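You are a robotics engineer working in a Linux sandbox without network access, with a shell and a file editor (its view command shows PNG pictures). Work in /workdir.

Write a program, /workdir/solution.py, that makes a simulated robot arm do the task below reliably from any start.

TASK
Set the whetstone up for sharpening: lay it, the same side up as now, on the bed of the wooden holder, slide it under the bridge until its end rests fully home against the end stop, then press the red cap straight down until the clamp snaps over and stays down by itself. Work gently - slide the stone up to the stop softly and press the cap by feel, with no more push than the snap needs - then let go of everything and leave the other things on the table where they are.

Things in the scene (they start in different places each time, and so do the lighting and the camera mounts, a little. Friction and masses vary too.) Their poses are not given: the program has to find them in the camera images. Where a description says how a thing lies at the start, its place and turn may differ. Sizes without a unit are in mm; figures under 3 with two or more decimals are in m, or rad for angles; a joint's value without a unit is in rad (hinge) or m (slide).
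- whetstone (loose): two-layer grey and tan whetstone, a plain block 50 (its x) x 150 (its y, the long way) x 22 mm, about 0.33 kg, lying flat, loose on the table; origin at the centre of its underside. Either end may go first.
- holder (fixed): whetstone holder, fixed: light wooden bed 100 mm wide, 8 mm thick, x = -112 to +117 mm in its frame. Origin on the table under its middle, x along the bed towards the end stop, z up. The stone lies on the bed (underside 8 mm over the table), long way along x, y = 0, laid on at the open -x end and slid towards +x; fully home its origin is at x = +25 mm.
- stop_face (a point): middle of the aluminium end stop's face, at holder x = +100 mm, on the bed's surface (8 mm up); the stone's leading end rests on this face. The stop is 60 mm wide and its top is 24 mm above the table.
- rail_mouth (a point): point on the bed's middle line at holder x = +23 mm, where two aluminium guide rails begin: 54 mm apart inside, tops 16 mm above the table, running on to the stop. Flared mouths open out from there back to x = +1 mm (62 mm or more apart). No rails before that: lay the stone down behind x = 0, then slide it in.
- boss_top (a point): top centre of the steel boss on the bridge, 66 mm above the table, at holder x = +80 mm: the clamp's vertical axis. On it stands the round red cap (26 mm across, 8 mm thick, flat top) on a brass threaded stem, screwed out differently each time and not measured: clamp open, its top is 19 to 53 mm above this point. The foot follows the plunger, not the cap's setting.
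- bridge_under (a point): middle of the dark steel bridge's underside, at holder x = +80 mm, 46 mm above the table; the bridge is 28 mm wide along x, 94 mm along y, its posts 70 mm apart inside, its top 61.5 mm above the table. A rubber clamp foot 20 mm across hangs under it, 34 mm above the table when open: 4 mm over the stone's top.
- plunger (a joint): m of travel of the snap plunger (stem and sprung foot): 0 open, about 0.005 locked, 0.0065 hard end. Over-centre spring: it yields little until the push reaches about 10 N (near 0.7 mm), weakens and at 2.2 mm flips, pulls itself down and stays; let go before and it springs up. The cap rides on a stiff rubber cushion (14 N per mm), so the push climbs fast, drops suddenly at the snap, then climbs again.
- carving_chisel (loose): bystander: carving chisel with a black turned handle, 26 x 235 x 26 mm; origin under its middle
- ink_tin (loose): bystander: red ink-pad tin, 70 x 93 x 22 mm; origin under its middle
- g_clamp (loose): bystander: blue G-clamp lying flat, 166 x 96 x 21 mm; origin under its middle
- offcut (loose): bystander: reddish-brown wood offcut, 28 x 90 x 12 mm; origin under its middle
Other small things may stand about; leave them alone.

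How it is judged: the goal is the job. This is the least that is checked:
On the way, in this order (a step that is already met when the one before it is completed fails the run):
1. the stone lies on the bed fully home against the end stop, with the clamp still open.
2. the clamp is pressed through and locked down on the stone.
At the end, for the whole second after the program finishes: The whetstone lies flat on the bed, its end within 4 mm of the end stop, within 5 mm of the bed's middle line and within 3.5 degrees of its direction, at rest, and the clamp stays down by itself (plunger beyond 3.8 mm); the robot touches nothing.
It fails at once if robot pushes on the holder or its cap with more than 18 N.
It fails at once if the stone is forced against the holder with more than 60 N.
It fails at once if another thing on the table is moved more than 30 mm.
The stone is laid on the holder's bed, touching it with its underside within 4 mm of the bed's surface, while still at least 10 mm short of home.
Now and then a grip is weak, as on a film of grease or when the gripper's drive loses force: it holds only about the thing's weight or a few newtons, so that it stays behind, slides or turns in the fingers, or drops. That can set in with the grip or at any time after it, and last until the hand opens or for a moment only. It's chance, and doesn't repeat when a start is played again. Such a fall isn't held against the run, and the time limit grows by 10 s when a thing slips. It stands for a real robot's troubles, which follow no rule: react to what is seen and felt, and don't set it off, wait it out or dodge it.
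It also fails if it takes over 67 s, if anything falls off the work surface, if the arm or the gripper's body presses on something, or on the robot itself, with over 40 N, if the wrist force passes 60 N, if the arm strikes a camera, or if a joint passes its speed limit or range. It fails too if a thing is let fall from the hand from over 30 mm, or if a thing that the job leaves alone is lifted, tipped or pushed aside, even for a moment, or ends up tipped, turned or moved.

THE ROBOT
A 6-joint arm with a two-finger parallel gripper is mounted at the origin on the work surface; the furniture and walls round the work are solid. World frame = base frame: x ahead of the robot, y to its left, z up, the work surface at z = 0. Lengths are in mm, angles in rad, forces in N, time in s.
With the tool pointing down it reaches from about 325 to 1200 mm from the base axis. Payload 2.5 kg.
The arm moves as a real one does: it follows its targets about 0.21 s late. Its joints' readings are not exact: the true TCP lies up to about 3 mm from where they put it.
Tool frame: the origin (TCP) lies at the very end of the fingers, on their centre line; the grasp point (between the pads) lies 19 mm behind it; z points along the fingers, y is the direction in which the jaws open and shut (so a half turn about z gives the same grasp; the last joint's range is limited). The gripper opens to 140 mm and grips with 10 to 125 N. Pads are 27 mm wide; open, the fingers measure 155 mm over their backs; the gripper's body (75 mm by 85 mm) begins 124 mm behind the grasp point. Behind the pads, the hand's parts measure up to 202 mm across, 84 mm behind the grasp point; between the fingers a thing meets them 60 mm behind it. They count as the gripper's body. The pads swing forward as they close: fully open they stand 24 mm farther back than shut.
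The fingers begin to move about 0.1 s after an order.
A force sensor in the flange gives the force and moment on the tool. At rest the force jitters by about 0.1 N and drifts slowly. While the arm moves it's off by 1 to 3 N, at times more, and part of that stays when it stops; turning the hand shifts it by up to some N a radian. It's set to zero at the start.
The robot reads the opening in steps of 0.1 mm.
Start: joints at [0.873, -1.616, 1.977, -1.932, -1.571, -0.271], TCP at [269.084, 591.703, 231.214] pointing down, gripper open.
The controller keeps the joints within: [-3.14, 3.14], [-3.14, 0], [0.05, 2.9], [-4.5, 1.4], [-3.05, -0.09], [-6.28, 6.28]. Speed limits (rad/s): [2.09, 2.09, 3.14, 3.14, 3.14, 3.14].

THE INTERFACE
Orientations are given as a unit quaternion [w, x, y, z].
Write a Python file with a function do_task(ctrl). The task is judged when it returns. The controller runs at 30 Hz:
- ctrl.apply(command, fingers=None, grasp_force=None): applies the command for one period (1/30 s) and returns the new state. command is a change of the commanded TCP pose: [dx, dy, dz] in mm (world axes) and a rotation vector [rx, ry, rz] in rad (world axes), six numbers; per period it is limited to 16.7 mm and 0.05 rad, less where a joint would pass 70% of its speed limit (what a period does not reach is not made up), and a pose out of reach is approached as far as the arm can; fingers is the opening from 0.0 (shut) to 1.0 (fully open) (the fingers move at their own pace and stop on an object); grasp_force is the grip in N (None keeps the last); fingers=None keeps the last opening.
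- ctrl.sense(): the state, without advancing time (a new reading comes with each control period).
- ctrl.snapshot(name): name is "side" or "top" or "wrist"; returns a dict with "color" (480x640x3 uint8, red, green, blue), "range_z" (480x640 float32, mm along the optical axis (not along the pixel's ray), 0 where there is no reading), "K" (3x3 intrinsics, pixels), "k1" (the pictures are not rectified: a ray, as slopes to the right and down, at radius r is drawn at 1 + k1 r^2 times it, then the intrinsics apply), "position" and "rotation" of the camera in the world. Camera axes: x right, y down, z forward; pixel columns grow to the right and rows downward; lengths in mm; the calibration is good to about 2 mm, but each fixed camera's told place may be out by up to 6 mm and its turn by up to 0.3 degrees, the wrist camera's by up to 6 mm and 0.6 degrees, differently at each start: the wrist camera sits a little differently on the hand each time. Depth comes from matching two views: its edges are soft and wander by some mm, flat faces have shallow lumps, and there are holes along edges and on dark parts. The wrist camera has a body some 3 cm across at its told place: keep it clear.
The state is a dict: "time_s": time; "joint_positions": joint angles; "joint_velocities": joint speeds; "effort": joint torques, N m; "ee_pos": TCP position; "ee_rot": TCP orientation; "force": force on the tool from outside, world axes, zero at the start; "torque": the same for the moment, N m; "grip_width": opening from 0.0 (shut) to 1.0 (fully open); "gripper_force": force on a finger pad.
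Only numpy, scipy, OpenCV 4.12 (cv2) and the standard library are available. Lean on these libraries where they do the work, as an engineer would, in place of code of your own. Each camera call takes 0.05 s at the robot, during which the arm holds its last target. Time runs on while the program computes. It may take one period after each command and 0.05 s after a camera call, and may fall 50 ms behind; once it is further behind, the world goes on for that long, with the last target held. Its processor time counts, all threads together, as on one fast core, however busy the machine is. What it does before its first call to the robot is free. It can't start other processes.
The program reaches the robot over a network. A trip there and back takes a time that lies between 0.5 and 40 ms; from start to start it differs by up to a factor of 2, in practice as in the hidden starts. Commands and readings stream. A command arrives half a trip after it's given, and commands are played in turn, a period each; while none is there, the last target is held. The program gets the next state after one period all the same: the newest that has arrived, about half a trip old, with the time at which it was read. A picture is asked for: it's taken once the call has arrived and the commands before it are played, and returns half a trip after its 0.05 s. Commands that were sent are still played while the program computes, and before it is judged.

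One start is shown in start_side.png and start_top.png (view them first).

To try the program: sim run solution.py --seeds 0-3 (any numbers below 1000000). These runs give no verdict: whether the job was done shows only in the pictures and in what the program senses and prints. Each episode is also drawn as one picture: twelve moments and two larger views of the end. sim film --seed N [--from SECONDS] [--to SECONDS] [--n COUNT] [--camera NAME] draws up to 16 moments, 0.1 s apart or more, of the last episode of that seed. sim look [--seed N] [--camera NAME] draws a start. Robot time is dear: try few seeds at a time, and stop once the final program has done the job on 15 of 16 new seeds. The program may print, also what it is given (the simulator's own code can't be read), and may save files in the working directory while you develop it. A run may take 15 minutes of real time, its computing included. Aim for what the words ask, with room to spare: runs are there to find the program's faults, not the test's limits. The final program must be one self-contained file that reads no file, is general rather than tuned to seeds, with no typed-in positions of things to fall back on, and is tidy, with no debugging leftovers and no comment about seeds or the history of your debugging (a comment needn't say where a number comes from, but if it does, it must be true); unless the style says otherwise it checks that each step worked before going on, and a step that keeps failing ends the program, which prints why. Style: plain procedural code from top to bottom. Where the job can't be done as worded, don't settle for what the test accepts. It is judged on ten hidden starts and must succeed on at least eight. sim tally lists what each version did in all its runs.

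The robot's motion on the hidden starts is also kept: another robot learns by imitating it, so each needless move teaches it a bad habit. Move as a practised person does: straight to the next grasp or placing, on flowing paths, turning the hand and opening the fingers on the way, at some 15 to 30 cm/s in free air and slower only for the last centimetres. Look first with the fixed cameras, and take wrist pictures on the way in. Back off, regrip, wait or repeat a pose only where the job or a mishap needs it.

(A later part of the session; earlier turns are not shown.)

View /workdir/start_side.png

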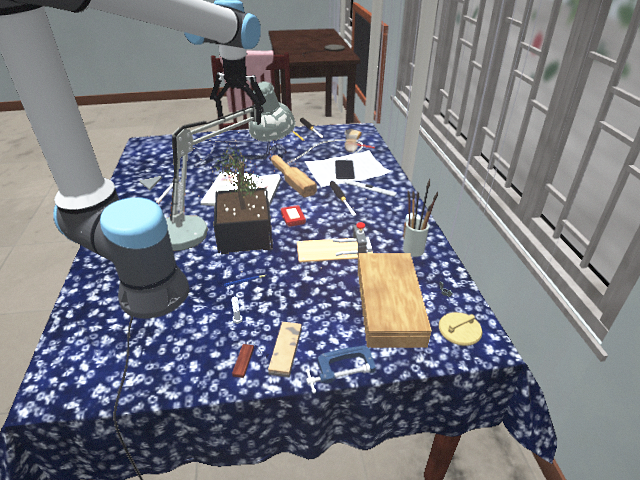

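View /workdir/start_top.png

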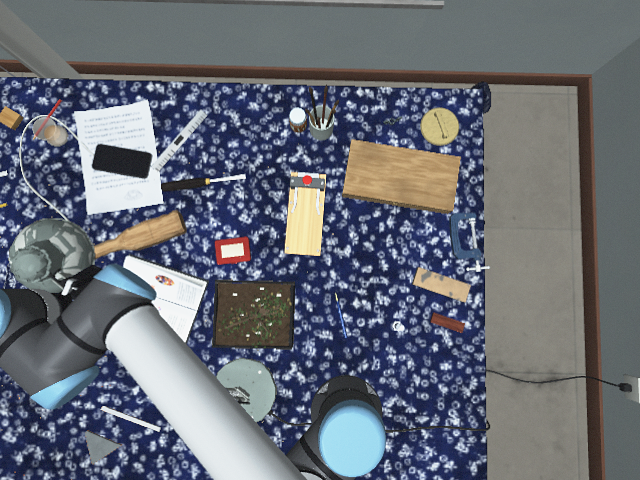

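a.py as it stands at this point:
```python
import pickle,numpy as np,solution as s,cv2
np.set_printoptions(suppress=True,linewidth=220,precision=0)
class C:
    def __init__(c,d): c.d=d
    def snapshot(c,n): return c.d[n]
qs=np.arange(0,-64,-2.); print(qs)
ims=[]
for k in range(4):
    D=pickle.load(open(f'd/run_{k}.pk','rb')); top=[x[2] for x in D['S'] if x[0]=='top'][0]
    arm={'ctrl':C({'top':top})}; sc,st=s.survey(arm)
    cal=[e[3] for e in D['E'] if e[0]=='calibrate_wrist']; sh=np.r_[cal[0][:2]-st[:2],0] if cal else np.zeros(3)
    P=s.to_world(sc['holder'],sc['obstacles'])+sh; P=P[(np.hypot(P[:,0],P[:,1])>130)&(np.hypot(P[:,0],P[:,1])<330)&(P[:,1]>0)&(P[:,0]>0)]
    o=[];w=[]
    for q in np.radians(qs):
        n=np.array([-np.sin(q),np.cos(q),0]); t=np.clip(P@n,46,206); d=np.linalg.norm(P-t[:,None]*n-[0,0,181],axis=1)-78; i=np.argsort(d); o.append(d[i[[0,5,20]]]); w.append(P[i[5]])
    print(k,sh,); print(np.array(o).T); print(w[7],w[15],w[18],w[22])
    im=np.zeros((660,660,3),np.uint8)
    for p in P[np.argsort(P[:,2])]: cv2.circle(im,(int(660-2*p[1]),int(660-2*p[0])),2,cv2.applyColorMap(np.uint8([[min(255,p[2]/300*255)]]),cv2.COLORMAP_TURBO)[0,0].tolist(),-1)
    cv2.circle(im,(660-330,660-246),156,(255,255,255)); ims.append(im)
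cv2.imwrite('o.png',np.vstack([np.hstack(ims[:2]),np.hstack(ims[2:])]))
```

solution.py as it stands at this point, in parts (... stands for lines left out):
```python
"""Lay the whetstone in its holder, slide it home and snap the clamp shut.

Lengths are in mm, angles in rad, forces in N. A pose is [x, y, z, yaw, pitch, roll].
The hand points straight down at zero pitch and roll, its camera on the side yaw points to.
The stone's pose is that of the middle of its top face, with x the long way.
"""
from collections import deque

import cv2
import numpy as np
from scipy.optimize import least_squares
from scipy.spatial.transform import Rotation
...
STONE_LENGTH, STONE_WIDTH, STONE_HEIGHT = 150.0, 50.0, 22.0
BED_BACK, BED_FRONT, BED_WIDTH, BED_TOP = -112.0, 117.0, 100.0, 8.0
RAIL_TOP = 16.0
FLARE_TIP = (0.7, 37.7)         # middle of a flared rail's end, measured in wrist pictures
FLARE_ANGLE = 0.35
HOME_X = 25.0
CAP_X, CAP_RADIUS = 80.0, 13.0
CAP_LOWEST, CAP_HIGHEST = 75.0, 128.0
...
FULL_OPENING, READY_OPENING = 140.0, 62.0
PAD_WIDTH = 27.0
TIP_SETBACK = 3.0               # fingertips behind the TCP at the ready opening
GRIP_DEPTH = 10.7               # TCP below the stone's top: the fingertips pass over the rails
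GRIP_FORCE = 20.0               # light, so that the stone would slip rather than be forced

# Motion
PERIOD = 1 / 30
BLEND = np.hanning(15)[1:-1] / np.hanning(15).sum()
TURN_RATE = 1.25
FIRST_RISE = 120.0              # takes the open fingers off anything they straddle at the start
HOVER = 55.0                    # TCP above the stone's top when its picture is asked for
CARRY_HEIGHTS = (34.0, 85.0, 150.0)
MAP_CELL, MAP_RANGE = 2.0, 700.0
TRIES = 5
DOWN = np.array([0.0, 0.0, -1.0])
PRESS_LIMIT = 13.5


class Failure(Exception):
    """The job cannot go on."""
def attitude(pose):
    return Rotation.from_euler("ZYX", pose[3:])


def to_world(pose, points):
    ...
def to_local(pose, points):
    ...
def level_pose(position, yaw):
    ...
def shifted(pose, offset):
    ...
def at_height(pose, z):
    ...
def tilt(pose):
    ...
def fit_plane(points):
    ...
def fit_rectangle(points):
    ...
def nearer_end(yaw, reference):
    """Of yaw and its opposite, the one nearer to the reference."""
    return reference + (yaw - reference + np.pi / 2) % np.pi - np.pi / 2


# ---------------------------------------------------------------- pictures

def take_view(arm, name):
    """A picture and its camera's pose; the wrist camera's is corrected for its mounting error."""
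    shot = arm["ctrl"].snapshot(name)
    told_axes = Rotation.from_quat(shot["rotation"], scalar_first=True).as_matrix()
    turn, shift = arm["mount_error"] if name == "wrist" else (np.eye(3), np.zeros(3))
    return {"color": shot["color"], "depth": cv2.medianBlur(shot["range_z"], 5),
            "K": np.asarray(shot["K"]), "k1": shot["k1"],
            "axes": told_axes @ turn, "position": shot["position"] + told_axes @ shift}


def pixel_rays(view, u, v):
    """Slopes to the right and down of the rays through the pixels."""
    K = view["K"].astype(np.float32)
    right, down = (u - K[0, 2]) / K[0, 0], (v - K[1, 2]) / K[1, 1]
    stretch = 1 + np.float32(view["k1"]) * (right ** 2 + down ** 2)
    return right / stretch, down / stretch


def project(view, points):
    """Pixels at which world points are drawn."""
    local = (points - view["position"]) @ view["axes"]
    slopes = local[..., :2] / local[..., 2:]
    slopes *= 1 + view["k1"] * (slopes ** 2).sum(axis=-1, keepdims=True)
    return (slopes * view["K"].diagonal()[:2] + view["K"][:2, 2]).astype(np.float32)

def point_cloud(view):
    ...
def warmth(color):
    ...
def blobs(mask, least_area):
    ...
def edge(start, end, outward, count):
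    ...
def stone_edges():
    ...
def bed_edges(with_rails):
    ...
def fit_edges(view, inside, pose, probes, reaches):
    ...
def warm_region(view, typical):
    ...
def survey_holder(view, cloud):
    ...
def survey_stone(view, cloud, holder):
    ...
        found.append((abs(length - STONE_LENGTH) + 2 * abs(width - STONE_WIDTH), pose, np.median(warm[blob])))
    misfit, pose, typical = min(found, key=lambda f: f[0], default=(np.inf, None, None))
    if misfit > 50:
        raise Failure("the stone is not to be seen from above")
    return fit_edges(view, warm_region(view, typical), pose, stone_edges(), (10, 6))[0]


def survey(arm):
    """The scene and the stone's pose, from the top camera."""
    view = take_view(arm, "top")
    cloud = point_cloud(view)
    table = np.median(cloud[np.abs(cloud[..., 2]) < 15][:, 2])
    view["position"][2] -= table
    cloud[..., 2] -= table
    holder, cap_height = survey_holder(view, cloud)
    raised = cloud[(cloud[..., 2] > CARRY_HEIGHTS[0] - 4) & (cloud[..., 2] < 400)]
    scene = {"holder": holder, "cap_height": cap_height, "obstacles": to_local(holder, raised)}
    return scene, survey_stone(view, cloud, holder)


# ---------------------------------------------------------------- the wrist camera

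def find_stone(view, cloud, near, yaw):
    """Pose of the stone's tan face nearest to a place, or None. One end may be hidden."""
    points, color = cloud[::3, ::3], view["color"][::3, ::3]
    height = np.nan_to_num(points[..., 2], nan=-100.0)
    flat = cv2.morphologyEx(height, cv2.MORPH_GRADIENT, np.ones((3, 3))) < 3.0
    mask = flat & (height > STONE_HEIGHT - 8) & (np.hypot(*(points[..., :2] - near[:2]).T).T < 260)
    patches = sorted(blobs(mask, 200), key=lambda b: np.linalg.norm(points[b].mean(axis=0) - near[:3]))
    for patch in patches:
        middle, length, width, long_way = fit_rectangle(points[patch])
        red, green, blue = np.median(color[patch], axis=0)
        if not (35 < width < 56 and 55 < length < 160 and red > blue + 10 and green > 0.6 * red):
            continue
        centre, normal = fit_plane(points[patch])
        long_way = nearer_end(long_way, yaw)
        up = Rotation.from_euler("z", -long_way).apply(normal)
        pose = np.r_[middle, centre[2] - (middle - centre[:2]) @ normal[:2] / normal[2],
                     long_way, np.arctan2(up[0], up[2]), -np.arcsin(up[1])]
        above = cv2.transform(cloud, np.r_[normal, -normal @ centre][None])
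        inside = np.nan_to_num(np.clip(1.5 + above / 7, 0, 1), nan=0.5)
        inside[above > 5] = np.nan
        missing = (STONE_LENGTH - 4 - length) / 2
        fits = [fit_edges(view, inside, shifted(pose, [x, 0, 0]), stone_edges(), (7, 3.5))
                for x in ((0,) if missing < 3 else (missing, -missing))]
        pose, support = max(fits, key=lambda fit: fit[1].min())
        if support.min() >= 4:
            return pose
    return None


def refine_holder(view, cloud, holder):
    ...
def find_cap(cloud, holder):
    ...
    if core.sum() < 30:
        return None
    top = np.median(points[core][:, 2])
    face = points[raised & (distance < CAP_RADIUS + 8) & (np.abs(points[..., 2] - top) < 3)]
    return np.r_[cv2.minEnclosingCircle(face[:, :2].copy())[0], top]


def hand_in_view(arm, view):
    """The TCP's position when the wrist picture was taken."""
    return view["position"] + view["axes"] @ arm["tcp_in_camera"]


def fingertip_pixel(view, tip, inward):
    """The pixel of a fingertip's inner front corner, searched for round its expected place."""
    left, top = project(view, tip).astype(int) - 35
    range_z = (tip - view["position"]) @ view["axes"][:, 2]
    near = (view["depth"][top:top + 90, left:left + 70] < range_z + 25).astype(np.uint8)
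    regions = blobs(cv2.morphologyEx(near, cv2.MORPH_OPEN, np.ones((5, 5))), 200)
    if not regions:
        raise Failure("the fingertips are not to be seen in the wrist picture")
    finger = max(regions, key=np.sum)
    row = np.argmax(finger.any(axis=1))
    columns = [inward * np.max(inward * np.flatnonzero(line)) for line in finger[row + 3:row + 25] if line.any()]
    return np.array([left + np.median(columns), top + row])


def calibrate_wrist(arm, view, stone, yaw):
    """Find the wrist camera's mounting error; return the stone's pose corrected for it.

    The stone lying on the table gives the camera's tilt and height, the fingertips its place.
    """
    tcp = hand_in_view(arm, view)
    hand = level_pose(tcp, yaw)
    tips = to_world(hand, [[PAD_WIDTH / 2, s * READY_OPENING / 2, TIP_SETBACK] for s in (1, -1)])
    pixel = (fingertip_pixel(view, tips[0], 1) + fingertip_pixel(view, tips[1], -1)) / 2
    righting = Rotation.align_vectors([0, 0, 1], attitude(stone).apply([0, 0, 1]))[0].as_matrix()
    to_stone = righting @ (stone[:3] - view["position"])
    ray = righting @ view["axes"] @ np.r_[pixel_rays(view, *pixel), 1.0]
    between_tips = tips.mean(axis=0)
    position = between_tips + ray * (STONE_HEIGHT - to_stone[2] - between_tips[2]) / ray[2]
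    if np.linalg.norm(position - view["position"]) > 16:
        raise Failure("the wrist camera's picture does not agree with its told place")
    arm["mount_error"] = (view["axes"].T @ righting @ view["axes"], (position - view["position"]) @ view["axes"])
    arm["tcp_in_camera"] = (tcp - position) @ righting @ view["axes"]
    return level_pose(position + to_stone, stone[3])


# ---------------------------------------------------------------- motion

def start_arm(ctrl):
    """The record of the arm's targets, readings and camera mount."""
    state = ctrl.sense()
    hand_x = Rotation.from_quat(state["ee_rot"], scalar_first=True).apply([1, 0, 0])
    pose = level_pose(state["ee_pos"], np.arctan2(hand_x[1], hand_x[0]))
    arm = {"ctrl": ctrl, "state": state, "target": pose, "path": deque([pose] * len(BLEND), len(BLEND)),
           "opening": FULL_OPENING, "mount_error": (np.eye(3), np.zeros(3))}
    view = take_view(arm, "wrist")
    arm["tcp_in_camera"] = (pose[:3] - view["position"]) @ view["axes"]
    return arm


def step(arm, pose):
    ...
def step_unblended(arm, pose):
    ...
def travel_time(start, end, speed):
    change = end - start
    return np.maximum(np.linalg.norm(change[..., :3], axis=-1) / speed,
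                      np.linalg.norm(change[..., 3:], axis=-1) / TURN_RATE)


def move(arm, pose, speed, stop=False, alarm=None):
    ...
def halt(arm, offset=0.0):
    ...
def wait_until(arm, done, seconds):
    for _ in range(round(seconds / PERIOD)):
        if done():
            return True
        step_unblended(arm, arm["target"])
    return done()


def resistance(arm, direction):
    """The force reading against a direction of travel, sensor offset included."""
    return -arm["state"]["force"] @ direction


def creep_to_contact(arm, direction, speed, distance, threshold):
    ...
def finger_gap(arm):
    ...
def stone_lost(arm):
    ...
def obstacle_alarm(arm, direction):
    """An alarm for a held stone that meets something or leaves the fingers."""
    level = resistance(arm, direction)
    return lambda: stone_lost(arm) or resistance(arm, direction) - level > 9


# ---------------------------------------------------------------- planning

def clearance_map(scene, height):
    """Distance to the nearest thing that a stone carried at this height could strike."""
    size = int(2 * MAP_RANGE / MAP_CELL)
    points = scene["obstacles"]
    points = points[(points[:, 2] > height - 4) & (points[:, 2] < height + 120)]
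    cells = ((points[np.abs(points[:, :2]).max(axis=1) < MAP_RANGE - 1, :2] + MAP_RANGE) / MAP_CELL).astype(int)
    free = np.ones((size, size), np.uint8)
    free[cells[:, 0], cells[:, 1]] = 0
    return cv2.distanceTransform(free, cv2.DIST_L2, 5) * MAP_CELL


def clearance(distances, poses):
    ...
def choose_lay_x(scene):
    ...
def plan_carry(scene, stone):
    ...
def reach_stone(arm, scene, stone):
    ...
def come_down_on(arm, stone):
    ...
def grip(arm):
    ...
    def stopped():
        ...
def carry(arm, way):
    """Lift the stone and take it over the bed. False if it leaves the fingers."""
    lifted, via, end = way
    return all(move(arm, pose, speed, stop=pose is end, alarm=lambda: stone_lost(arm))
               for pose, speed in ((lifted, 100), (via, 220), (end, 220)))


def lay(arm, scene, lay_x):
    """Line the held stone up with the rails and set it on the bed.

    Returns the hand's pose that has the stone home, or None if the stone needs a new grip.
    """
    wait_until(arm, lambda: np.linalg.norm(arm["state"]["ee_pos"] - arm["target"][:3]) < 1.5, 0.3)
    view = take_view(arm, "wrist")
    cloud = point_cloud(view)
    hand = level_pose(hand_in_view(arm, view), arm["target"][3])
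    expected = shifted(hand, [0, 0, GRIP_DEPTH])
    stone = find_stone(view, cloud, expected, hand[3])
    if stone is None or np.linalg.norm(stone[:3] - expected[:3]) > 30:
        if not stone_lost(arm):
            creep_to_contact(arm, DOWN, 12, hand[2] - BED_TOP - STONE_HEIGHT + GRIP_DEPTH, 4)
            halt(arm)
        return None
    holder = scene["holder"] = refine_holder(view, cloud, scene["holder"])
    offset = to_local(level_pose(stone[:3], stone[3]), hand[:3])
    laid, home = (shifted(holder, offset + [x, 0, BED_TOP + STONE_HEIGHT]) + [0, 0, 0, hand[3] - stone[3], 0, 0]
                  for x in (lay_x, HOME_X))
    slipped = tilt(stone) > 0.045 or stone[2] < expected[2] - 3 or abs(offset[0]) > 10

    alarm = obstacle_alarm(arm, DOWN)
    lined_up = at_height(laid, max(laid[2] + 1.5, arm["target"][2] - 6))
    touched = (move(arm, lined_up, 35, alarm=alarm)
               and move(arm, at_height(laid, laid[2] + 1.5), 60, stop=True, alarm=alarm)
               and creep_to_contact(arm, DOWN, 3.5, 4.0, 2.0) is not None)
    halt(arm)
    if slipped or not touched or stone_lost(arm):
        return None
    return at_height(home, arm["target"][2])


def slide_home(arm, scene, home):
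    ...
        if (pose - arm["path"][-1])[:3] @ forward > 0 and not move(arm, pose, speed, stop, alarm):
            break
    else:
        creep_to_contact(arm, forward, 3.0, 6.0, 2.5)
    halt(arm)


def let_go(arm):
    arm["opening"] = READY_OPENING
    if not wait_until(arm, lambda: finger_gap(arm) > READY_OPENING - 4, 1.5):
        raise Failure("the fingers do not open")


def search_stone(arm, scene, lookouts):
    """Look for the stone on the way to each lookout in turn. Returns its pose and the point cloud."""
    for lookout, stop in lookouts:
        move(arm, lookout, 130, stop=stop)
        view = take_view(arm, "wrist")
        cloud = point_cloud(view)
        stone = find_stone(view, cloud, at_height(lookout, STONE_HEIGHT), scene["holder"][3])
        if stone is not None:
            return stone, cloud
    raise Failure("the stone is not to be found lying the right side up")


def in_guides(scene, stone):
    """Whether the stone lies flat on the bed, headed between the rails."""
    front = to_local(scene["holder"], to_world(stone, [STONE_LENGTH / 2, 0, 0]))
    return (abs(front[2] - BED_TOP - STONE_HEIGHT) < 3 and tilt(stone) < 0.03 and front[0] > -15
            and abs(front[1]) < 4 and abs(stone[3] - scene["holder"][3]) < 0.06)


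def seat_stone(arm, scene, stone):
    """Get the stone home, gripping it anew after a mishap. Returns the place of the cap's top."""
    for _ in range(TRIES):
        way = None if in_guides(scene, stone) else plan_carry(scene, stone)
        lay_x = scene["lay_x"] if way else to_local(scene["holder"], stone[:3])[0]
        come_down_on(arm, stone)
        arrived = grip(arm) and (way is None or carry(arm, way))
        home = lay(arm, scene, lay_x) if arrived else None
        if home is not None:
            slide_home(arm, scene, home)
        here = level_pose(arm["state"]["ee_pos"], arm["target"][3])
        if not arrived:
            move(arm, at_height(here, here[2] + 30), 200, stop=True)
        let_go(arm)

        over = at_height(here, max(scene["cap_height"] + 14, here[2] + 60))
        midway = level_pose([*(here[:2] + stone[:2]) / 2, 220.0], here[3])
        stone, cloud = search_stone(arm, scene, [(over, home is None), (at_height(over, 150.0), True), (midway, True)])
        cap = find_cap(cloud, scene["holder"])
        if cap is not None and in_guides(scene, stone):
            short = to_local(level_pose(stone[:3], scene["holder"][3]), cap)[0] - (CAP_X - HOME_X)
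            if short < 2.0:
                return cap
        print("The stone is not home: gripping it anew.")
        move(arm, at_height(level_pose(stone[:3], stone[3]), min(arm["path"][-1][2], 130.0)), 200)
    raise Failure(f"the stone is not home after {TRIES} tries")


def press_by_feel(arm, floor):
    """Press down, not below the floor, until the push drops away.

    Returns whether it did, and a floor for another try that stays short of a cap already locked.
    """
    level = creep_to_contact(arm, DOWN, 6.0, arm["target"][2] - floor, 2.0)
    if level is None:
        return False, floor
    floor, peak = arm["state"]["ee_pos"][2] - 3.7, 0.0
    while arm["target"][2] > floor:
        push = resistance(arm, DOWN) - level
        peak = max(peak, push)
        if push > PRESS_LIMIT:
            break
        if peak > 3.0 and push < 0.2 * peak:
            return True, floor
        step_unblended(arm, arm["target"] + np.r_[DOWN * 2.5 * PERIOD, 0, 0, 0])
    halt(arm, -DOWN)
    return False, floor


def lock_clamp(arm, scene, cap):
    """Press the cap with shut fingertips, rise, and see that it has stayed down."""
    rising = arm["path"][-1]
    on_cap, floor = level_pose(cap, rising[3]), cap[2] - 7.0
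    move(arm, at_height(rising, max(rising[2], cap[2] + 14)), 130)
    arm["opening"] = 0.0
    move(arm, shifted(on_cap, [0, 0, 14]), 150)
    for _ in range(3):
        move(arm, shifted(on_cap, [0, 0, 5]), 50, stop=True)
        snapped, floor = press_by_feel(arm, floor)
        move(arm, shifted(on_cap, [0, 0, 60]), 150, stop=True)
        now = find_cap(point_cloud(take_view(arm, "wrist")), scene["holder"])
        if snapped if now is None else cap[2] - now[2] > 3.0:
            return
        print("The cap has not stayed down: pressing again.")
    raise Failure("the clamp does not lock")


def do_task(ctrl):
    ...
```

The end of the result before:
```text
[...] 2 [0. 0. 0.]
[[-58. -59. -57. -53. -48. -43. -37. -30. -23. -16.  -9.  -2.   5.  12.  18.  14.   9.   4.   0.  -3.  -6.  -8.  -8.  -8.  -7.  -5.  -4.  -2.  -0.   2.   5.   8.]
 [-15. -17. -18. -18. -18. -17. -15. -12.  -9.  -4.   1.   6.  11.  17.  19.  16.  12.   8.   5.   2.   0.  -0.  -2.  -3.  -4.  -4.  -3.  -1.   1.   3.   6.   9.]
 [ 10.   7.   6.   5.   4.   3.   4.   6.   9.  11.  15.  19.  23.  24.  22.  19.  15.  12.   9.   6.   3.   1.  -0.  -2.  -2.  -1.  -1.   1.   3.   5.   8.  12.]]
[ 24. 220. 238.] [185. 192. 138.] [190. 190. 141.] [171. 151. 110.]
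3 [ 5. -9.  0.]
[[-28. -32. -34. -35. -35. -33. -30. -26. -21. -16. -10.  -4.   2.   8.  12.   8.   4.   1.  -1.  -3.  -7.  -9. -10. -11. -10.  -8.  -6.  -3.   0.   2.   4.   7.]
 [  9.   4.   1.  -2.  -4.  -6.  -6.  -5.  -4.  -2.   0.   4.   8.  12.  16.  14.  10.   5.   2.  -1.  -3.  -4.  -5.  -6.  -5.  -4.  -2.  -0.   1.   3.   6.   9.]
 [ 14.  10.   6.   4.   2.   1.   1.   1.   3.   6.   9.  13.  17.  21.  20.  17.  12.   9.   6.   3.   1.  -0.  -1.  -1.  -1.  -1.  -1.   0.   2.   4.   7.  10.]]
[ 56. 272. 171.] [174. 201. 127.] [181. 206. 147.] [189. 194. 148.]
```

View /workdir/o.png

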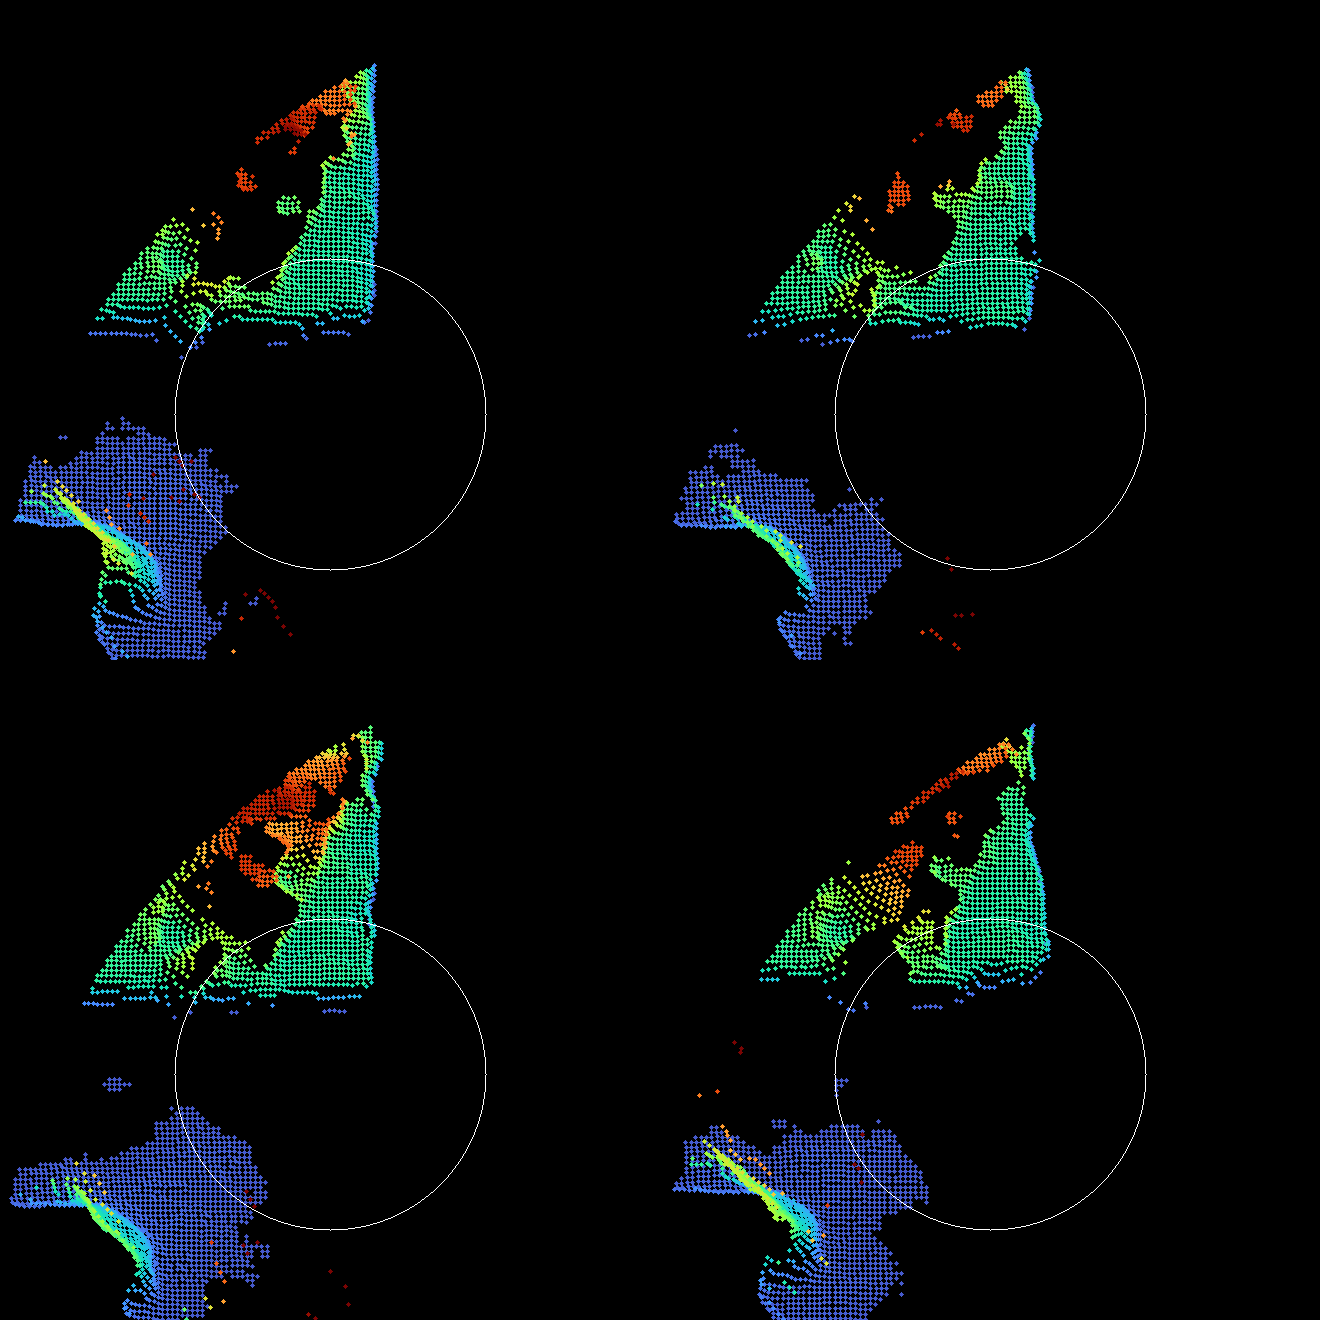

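```bash
cd /workdir; cp solution.py v1.py; python3 - <<'E'
s=open('solution.py').read()
def rep(a,b,n=1):
    global s
    assert s.count(a)>=1,a
    s=s.replace(a,b)
def block(a,b,new):
    global s
    i=s.index(a); j=s.index(b,i); s=s[:i]+new+s[j:]
rep('''A pose is [x, y, z, yaw, pitch, roll].
The hand points straight down at zero pitch and roll, its camera on the side yaw points to.
''','''A pose is [x, y, z, yaw, tilt x, tilt y]:
turned by yaw, then tilted about a level axis. The hand's pose is that of the TCP, with z
back up the hand and x towards its camera.
''')
rep('''# Hand
''','''# Arm
WRIST_BEHIND_TCP = 360.0
WRIST_ASIDE = 174.0             # the wrist's distance from the plane in which the arm swings
SHOULDER_REACH, SHOULDER_RADIUS, SHOULDER_UNDERSIDE = 185.0, 70.0, 100.0

# Hand
''')
rep('TURN_RATE = 1.25\n','TURN_RATES = np.array([1.25, 0.7, 0.7])\n')
rep('HOVER = 55.0                    # TCP above the stone\'s top when its picture is asked for\nCARRY_HEIGHTS = (34.0, 85.0, 150.0)\n','HOVER = 66.0                    # short of the grasp, when the stone\'s picture is asked for\nHOP_HEIGHT = 14.0\nCARRY_HEIGHTS = (34.0, 85.0, 150.0)\n')
rep('MAP_CELL, MAP_RANGE = 2.0, 700.0\nTRIES = 5','MAP_CELL, MAP_RANGE = 2.0, 900.0\nTRIES = 6')
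rep('''    return Rotation.from_euler("ZYX", pose[3:])
''','''    return Rotation.from_rotvec([pose[4], pose[5], 0.0]) * Rotation.from_rotvec([0.0, 0.0, pose[3]])


def tilt_towards(normal):
    """The tilt that takes the vertical to this direction."""
    return Rotation.align_vectors(normal, [0, 0, 1])[0].as_rotvec()[:2]


def pose_from_axes(position, axes):
    lean = tilt_towards(axes[:, 2])
    x = Rotation.from_rotvec([*-lean, 0.0]).apply(axes[:, 0])
    return np.r_[position, np.arctan2(x[1], x[0]), lean]
''')
block('def take_view','def pixel_rays','''def take_view(arm, name):
    """A picture and its camera's pose; a wrist picture also tells where the hand was."""
    shot = arm["ctrl"].snapshot(name)
    view = {"color": shot["color"], "depth": cv2.medianBlur(shot["range_z"], 5),
            "K": np.asarray(shot["K"]), "k1": shot["k1"], "position": np.array(shot["position"]),
            "axes": Rotation.from_quat(shot["rotation"], scalar_first=True).as_matrix()}
    if name == "wrist" and "mount" in arm:
        (told_place, told_axes), (place, axes) = arm["told_mount"], arm["mount"]
        hand_axes = view["axes"] @ told_axes.T
        hand = pose_from_axes(view["position"] - hand_axes @ told_place, hand_axes)
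        view.update(hand=hand, position=to_world(hand, place), axes=hand_axes @ axes)
    return view


def mount_on(hand, position, axes):
    """A camera's place and axes in the hand's frame."""
    return to_local(hand, position), attitude(hand).as_matrix().T @ axes


''')
block('def survey(arm)','# ---------------------------------------------------------------- the wrist camera','''def bed_outline(holder):
    return to_world(holder, bed_edges(False)[:, :3] + [0, 0, RAIL_TOP - BED_TOP])


def survey(arm):
    """The scene and the stone's pose, from the top camera."""
    view = take_view(arm, "top")
    cloud = point_cloud(view)
    height = cloud[..., 2]
    table = np.median(height[np.abs(height) < 15])
    view["position"][2] -= table
    height -= table
    holder, cap_height = survey_holder(view, cloud)
    stone = survey_stone(view, cloud, holder)

    def solid(mask, size):
        return cloud[cv2.morphologyEx(mask.astype(np.uint8), cv2.MORPH_OPEN, np.ones((size, size))) > 0]

    things = solid((height > HOP_HEIGHT - 4) & (height < 400), 3)
    is_stone = np.all(np.abs(to_local(stone, things)) < [STONE_LENGTH / 2 + 6, STONE_WIDTH / 2 + 6, 14], axis=1)
    scene = {"holder": holder, "cap_height": cap_height,
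             "things": np.vstack([things[~is_stone], bed_outline(holder)]),
             "bulky": solid((height > SHOULDER_UNDERSIDE) & (height < 300), 9)}
    return scene, stone


''')
block('        long_way = nearer_end(long_way, yaw)','        above =','''        pose = np.r_[middle, centre[2] - (middle - centre[:2]) @ normal[:2] / normal[2],
                     nearer_end(long_way, yaw), tilt_towards(normal)]
''')
rep('''        missing = (''','''        probes = stone_edges()
        facing = np.sum((to_local(pose, view["position"]) - probes[:, :3]) * probes[:, 3:], axis=1) > 0
        probes[facing, 2] = -7      # a side in view is counted as inside down to this depth
        missing = (''')
rep('shifted(pose, [x, 0, 0]), stone_edges(), (7, 3.5))','shifted(pose, [x, 0, 0]), probes, (7, 3.5))')
block('def hand_in_view','def fingertip_pixel','')
block('def calibrate_wrist','# ---------------------------------------------------------------- motion','''def calibrate_wrist(arm, view, stone):
    """Correct the wrist camera's mount, and return the stone's pose corrected with it.

    The stone lying on the table gives the camera's tilt and height, the fingertips its place.
    """
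    tips = to_world(view["hand"], [[PAD_WIDTH / 2, s * READY_OPENING / 2, TIP_SETBACK] for s in (1, -1)])
    if "tips_pixel" not in arm:
        arm["tips_pixel"] = (fingertip_pixel(view, tips[0], 1) + fingertip_pixel(view, tips[1], -1)) / 2
    righting = Rotation.from_rotvec([*-stone[4:], 0.0]).as_matrix()
    to_stone = righting @ (stone[:3] - view["position"])
    ray = righting @ view["axes"] @ np.r_[pixel_rays(view, *arm["tips_pixel"]), 1.0]
    between_tips = tips.mean(axis=0)
    position = between_tips + ray * (STONE_HEIGHT - to_stone[2] - between_tips[2]) / ray[2]
    if np.linalg.norm(position - view["position"]) > 18:
        raise Failure("the wrist camera's picture does not agree with its told place")
    arm["mount"] = mount_on(view["hand"], position, righting @ view["axes"])
    return level_pose(position + to_stone, stone[3])


''')
block('    arm = {"ctrl"','def step(','''    arm = {"ctrl": ctrl, "state": state, "target": pose, "path": deque([pose] * len(BLEND), len(BLEND)),
           "opening": FULL_OPENING}
    view = take_view(arm, "wrist")
    arm["mount"] = arm["told_mount"] = mount_on(pose, view["position"], view["axes"])
    return arm


''')
rep('np.linalg.norm(change[..., 3:], axis=-1) / TURN_RATE)','np.linalg.norm(change[..., 3:] / TURN_RATES, axis=-1))')
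rep('''def resistance(''','''def catch_up(arm, within):
    """Let the lagging arm come close to its target."""
    wait_until(arm, lambda: np.linalg.norm(arm["state"]["ee_pos"] - arm["target"][:3]) < within, 0.5)


def resistance(''')
block('def clearance_map','def lay(arm','''def base_angle(hands):
    """The first joint's angle for each hand pose."""
    hands = np.atleast_2d(hands)
    tilts = Rotation.from_rotvec(np.c_[hands[:, 4:], np.zeros(len(hands))])
    x, y, _ = (hands[:, :3] + tilts.apply([0, 0, WRIST_BEHIND_TCP])).T
    return np.arctan2(y, x) - np.arcsin(WRIST_ASIDE / np.maximum(np.hypot(x, y), WRIST_ASIDE))


def base_limit(scene):
    """How far the base may turn to the right of the holder before the shoulder nears something."""
    points = scene["bulky"][:, :2]
    radius = np.hypot(*points.T)
    points = points[(radius > 130) & (radius < SHOULDER_REACH + SHOULDER_RADIUS)]
    for angle in np.arange(base_angle(scene["holder"])[0], -np.pi / 2, -0.005):
        outward = np.array([-np.sin(angle), np.cos(angle)])
        on_axis = np.outer(np.clip(points @ outward, 0, SHOULDER_REACH), outward)
        if np.sum(np.hypot(*(points - on_axis).T) < SHOULDER_RADIUS) > 2:
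            return angle
    return -np.pi / 2


def choose_grasp(stone, limit):
    """The hand's pose on the stone's middle, and whether it must lean to keep the base within its limit.

    It leans along the stone, where the pads stay flat on its sides, and across only when that is not enough.
    """
    if tilt(stone) < 0.02:
        stone = level_pose(stone[:3], stone[3])
    along, across = (g.ravel() for g in np.meshgrid(np.arange(-35, 36) * 0.02, np.arange(-8, 9) * 0.025))
    cos, sin = np.cos(stone[3]), np.sin(stone[3])
    hands = np.tile(shifted(stone, [0, 0, -GRIP_DEPTH]), (len(along), 1))
    hands[:, 2] += 4 * np.abs(along)
    hands[:, 4:] += np.outer(along, [-sin, cos]) + np.outer(across, [cos, sin])
    cost = np.where(base_angle(hands) >= limit, np.abs(along) + 12 * np.abs(across), np.inf)
    if np.isinf(cost.min()):
        raise Failure("the stone cannot be reached without the shoulder striking something")
    return hands[np.argmin(cost)], cost.min() > 0


def map_cells(coordinates):
    return np.clip((coordinates + MAP_RANGE) / MAP_CELL, 0, 2 * MAP_RANGE / MAP_CELL - 1).astype(int)


def clearance(scene, height, hands):
    """Room round the fingers and the stone, held at this height, for each hand pose."""
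    things = scene["things"]
    cells = map_cells(things[(things[:, 2] > height - 4) & (things[:, 2] < height + 120), :2])
    free = np.ones([int(2 * MAP_RANGE / MAP_CELL)] * 2, np.uint8)
    free[cells[:, 0], cells[:, 1]] = 0
    distances = cv2.distanceTransform(free, cv2.DIST_L2, 5)
    x, y = STONE_LENGTH / 2, STONE_WIDTH / 2
    outline = np.r_[np.linspace(-x, x, 9) + 1j * y, np.linspace(-x, x, 9) - 1j * y,
                    np.linspace(-y, y, 5)[1:-1] * 1j + x, np.linspace(-y, y, 5)[1:-1] * 1j - x, 48j, -48j]
    points = (hands[..., 0] + 1j * hands[..., 1])[..., None] + np.exp(1j * hands[..., 3:4]) * outline
    return distances[map_cells(points.real), map_cells(points.imag)].min(axis=-1) * MAP_CELL


def choose_lay_x(scene):
    """Where to lay the stone: behind the rails, or no farther in than a thing behind the bed demands."""
    places = np.arange(-STONE_LENGTH / 2 - 3, -35.0)
    room = clearance(scene, CARRY_HEIGHTS[0], np.array([shifted(scene["holder"], [x, 0, 0]) for x in places]))
    if room.max() < 5:
        raise Failure("there is no room to lay the stone on the bed")
    lay_x = places[np.argmax(room >= 5)]
    if lay_x > -STONE_LENGTH / 2:
        print(f"Something stands behind the bed: laying the stone with its end at x = {lay_x + STONE_LENGTH / 2:.0f}.")
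    return lay_x


def choose_resting_place(scene, hand):
    """The handiest free place on the table at which the stone can be taken with the hand upright."""
    steps = np.stack(np.meshgrid(*[np.arange(-300, 301, 10.0)] * 2), axis=-1).reshape(-1, 2)
    places = level_pose(hand[:3], hand[3]) + np.c_[steps, np.zeros((len(steps), 4))]
    usable = (base_angle(places) > scene["base_limit"] + 0.025) & (clearance(scene, HOP_HEIGHT, places) > 15)
    if not usable.any():
        raise Failure("there is no free place to bring the stone within reach")
    cost = np.hypot(*steps.T) + 0.5 * np.hypot(*(places[:, :2] - scene["holder"][:2]).T)
    return np.r_[places[np.argmin(np.where(usable, cost, np.inf)), :2], hand[2:]]


def plan_carry(scene, start, end, heights):
    """The lowest clear way between two hand poses: over the start, on the way and over the end."""
    share, turned, aside = (g.reshape(-1, 1) for g in np.meshgrid(
        [0.2, 0.35, 0.5, 0.65, 0.8], [0, 0.2, 0.35, 0.5, 0.65, 0.8, 1], [-50, -25, 0, 12, 25, 45]))
    forward = np.r_[attitude(scene["holder"]).apply([1, 0, 0]), 0, 0, 0]
    vias = start + (end - start) * np.hstack([share] * 3 + [turned] * 3) + aside * forward
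    ways = np.concatenate([np.linspace(start, vias, 14), np.linspace(vias, end, 14)])
    seconds = travel_time(start, vias, 220) + travel_time(vias, end, 220)
    detour = np.abs(aside[:, 0]) / 200 + np.abs(share - turned)[:, 0] / 10
    for height in heights:
        room = clearance(scene, height, ways)
        safe = (room.min(axis=0) >= min(4, room[0, 0], room[-1, 0])) & (base_angle(vias) >= scene["base_limit"])
        if safe.any():
            cost = seconds + detour + (np.clip(16 - room, 0, None) ** 2).mean(axis=0) / 15
            via = vias[np.argmin(np.where(safe, cost, np.inf))]
            z = max(height + STONE_HEIGHT - GRIP_DEPTH, start[2] + 10)
            return [at_height(pose, z) for pose in (start, via, end)]
    raise Failure("there is no clear way to carry the stone")


# ---------------------------------------------------------------- the steps of the job

def reach_stone(arm, scene, stone):
    """Rise, cross the tall things and come in over the stone. Returns its refined pose."""
    hand, _ = choose_grasp(stone, base_limit(scene) + 0.015)
    start = at_height(arm["target"], arm["target"][2] + FIRST_RISE)
    over = shifted(hand, [0, 0, HOVER + 60])
    tall = scene["things"][scene["things"][:, 2] > 100][::3, :2]
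    line = np.linspace(start, over, 40)
    blocked = [i for i, pose in enumerate(line[:-2]) if np.any(np.hypot(*(tall - pose[:2]).T) < 90)]
    move(arm, start, 250)
    move(arm, at_height(line[max(blocked, default=0) + 1], start[2]), 290)
    arm["opening"] = READY_OPENING
    move(arm, over, 270)
    move(arm, shifted(hand, [0, 0, HOVER]), 140)

    view = take_view(arm, "wrist")
    seen = find_stone(view, point_cloud(view), stone, stone[3])
    if seen is None:
        raise Failure("the stone is not where it was seen from above")
    seen = calibrate_wrist(arm, view, seen)
    for name in ("holder", "things", "bulky"):      # the top camera's error is common to all it saw
        scene[name][..., :2] += seen[:2] - stone[:2]
    scene["base_limit"] = base_limit(scene)
    return seen


def come_down_to(arm, hand):
    """Bring the open fingers down on either side of the stone, unless they are there already."""
    here = arm["path"][-1]
    above = shifted(hand, [0, 0, 40])
    if np.abs(to_local(hand, here[:3])).max() > 5 or abs(here[3] - hand[3]) > 0.1:
        if here[2] < above[2]:
            move(arm, at_height(here, above[2]), 140)
        elif np.linalg.norm(here[:2] - above[:2]) > 40:
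            move(arm, at_height(above, min(here[2], 130.0)), 200)
        move(arm, above, 140)
    move(arm, hand, 90, stop=True)
    catch_up(arm, 1.0)


def grip(arm):
    """Close on the stone. False if it is not between the pads."""
    arm["opening"] = 0.0
    gaps = deque(maxlen=3)

    def stopped():
        gaps.append(finger_gap(arm))
        return len(gaps) == 3 and np.ptp(gaps) < 0.5 and gaps[-1] < READY_OPENING - 4

    return wait_until(arm, stopped, 1.0) and not stone_lost(arm)


def let_go(arm):
    arm["opening"] = READY_OPENING
    if not wait_until(arm, lambda: finger_gap(arm) > READY_OPENING - 4, 1.5):
        raise Failure("the fingers do not open")


def carry(arm, way, stop):
    """Lift the stone and take it along the way. False, with the hand raised, if it leaves the fingers."""
    lifted, via, end = way
    if all(move(arm, pose, speed, stop and pose is end, lambda: stone_lost(arm))
           for pose, speed in ((lifted, 100), (via, 220), (end, 220))):
        return True
    move(arm, at_height(arm["target"], lifted[2] + 30), 150, stop=True)
    return False


def set_down(arm, waypoints):
    """Lower the stone to the last pose, creeping at the end. False if it is not felt to land there."""
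    alarm = obstacle_alarm(arm, DOWN)
    *before, last = waypoints
    landed = (all(move(arm, pose, 35, alarm=alarm) for pose in before)
              and move(arm, at_height(last, last[2] + 1.5), 60, stop=True, alarm=alarm)
              and creep_to_contact(arm, DOWN, 3.5, 4.0, 2.0) is not None)
    halt(arm)
    return landed and not stone_lost(arm)


def bring_within_reach(arm, scene, hand):
    """With the hand leaning, move the stone to where it can be taken upright, and straighten the hand.

    Returns the stone's new pose, or None if it has to be searched for.
    """
    place = choose_resting_place(scene, hand)
    place[2] = STONE_HEIGHT - GRIP_DEPTH + 4 * tilt(hand)
    way = plan_carry(scene, hand, place, (HOP_HEIGHT, *CARRY_HEIGHTS))
    moved = grip(arm) and carry(arm, way, stop=False) and set_down(arm, [place])
    let_go(arm)
    if not moved:
        return None
    move(arm, level_pose(place[:3], place[3]), 100)
    view = take_view(arm, "wrist")
    stone = find_stone(view, point_cloud(view), place, place[3])
    if stone is None or tilt(stone) > 0.03 or abs(stone[2] - STONE_HEIGHT) > 6:
        return None
    return calibrate_wrist(arm, view, stone)


''')
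block('    wait_until(arm, lambda: np.linalg.norm(arm["state"]["ee_pos"] - arm["target"][:3]) < 1.5','    expected =','''    catch_up(arm, 3.0)
    view = take_view(arm, "wrist")
    cloud, hand = point_cloud(view), view["hand"]
''')
block('    alarm = obstacle_alarm(arm, DOWN)\n    lined_up','    return at_height(home','''    lined_up = at_height(laid, max(laid[2] + 1.5, arm["target"][2] - 6))
    if not set_down(arm, [lined_up, laid]) or slipped:
        return None
''')
rep('abs(offset[0]) > 10\n\n','abs(offset[0]) > 10\n')
block('def let_go(arm):\n    arm["opening"] = READY_OPENING\n    if not wait_until(arm, lambda: finger_gap(arm) > READY_OPENING - 4, 1.5):\n        raise Failure("the fingers do not open")\n\n\ndef search_stone','def press_by_feel','''def in_guides(scene, stone):
    """Whether the stone lies flat on the bed, headed between the rails."""
    front = to_local(scene["holder"], to_world(stone, [STONE_LENGTH / 2, 0, 0]))
    return (abs(front[2] - BED_TOP - STONE_HEIGHT) < 3 and tilt(stone) < 0.03 and front[0] > -15
            and abs(front[1]) < 4 and abs(stone[3] - scene["holder"][3]) < 0.06)


def put_in_holder(arm, scene, stone, hand):
    """Take the stone, lay it on the bed, slide it home and let go. False after a mishap on the way."""
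    if in_guides(scene, stone):
        lay_x = to_local(scene["holder"], stone[:3])[0]
        arrived = grip(arm)
    else:
        lay_x = scene["lay_x"]
        way = plan_carry(scene, hand, shifted(scene["holder"], [lay_x, 0, hand[2]]), CARRY_HEIGHTS)
        arrived = grip(arm) and carry(arm, way, stop=True)
    home = lay(arm, scene, lay_x) if arrived else None
    if home is not None:
        slide_home(arm, scene, home)
    let_go(arm)
    return home is not None


def rise_and_look(arm, scene, taken_at, in_passing):
    """Find the stone from above the hand, or else from higher up. Returns its pose and the point cloud."""
    here = arm["path"][-1]
    over = at_height(here, max(scene["cap_height"] + 14, here[2] + 40))
    for lookout in (over, at_height(here, 160.0), at_height((here + taken_at) / 2, 220.0)):
        move(arm, lookout, 130, stop=not (in_passing and lookout is over))
        view = take_view(arm, "wrist")
        cloud = point_cloud(view)
        stone = find_stone(view, cloud, at_height(lookout, STONE_HEIGHT), scene["holder"][3])
        if stone is not None:
            return stone, cloud
    raise Failure("the stone is not to be found lying the right side up")


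def seat_stone(arm, scene, stone):
    """Get the stone home, gripping it anew after a mishap. Returns the place of the cap's top."""
    for _ in range(TRIES):
        hand, leaning = choose_grasp(stone, scene["base_limit"])
        come_down_to(arm, hand)
        if leaning:
            stone, slid = bring_within_reach(arm, scene, hand), False
            if stone is not None:
                continue
        else:
            slid = put_in_holder(arm, scene, stone, hand)
        stone, cloud = rise_and_look(arm, scene, hand, slid)
        cap = find_cap(cloud, scene["holder"])
        if cap is not None and in_guides(scene, stone):
            short = to_local(level_pose(stone[:3], scene["holder"][3]), cap)[0] - (CAP_X - HOME_X)
            if short < 2.0:
                return cap
        print("The stone is not home: gripping it anew.")
    raise Failure(f"the stone is not home after {TRIES} tries")


''')
rep('''    on_cap, floor = level_pose(cap, rising[3])''','''    on_cap, floor = level_pose(cap, rising[3])''')
open('solution.py','w').write(s)
E
cat > a.py <<'E'
import pickle,numpy as np,solution as s,cv2,time
np.set_printoptions(suppress=True,linewidth=220,precision=1)
class C:
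    def __init__(c,d): c.d=d
    def snapshot(c,n): return c.d[n]
def dg(p): return np.r_[p[:3],np.degrees(p[3:])]
tops=[[x[2] for x in pickle.load(open(f'd/run_{k}.pk','rb'))['S'] if x[0]=='top'][0] for k in range(4)]+[pickle.load(open(f'd/start_{k}.pk','rb'))['top'] for k in range(3)]
ims=[]
for top in tops:
    t=time.process_time(); arm={'ctrl':C({'top':top})}; sc,st=s.survey(arm); t1=time.process_time(); sc['base_limit']=l=s.base_limit(sc); t2=time.process_time(); h,lean=s.choose_grasp(st,l); t3=time.process_time()
    print(np.degrees(l).round(1),dg(h),lean,round(t1-t,3),round(t2-t1,3),round(t3-t2,3),s.choose_lay_x(sc))
    im=np.zeros((500,500,3),np.uint8)
    def px(p): return (int((450-p[1])/1.6),int((750-p[0])/1.6))
    for p in sc['things']: cv2.circle(im,px(p),1,cv2.applyColorMap(np.uint8([[min(255,p[2]/120*255)]]),cv2.COLORMAP_TURBO)[0,0].tolist(),-1)
    for p in sc['bulky']: cv2.circle(im,px(p),0,(255,255,255),-1)
    def box(h,c): cv2.polylines(im,[np.array([px(p) for p in s.to_world(s.level_pose(h[:3],h[3]),[[75,25,0],[75,-25,0],[-75,-25,0],[-75,25,0]])])],True,c)
    box(h,(0,255,0))
    if lean:
        t=time.process_time(); p=s.choose_resting_place(sc,h); w=s.plan_carry(sc,h,p,(14,34,85)); print('  ',[dg(x) for x in w],time.process_time()-t); box(p,(0,255,255)); h=s.level_pose(p[:3],p[3])
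    w=s.plan_carry(sc,h,s.shifted(sc['holder'],[s.choose_lay_x(sc),0,11]),(34,85))
    for p in np.r_[np.linspace(w[0],w[1],5),np.linspace(w[1],w[2],5)][1:]: box(p,(255,0,255))
    ims.append(im)
cv2.imwrite('o.png',np.vstack([np.hstack(ims[:3]),np.hstack([ims[3],ims[4],ims[6]])]))
print(np.degrees(s.base_angle(np.array([[269.08,591.7,231,0,0,0],[451.65,-120.09,191,0,0,0]]))))
E
python3 a.py
```

View /workdir/o.png

```text
0.4 [482.  -34.7  13.9 -74.8 -36.5  -9.9] True 0.257 0.002 0.003 -78.0
Traceback (most recent call last):
  File "/workdir/a.py", line 19, in <module>
    t=time.process_time(); p=s.choose_resting_place(sc,h); w=s.plan_carry(sc,h,p,(14,34,85)); print('  ',[dg(x) for x in w],time.process_time()-t); box(p,(0,255,255)); h=s.level_pose(p[:3],p[3])
                                                             ~~~~~~~~~~~~^^^^^^^^^^^^^^^^^^^
  File "/workdir/solution.py", line 586, in plan_carry
    raise Failure("there is no clear way to carry the stone")
solution.Failure: there is no clear way to carry the stone
```

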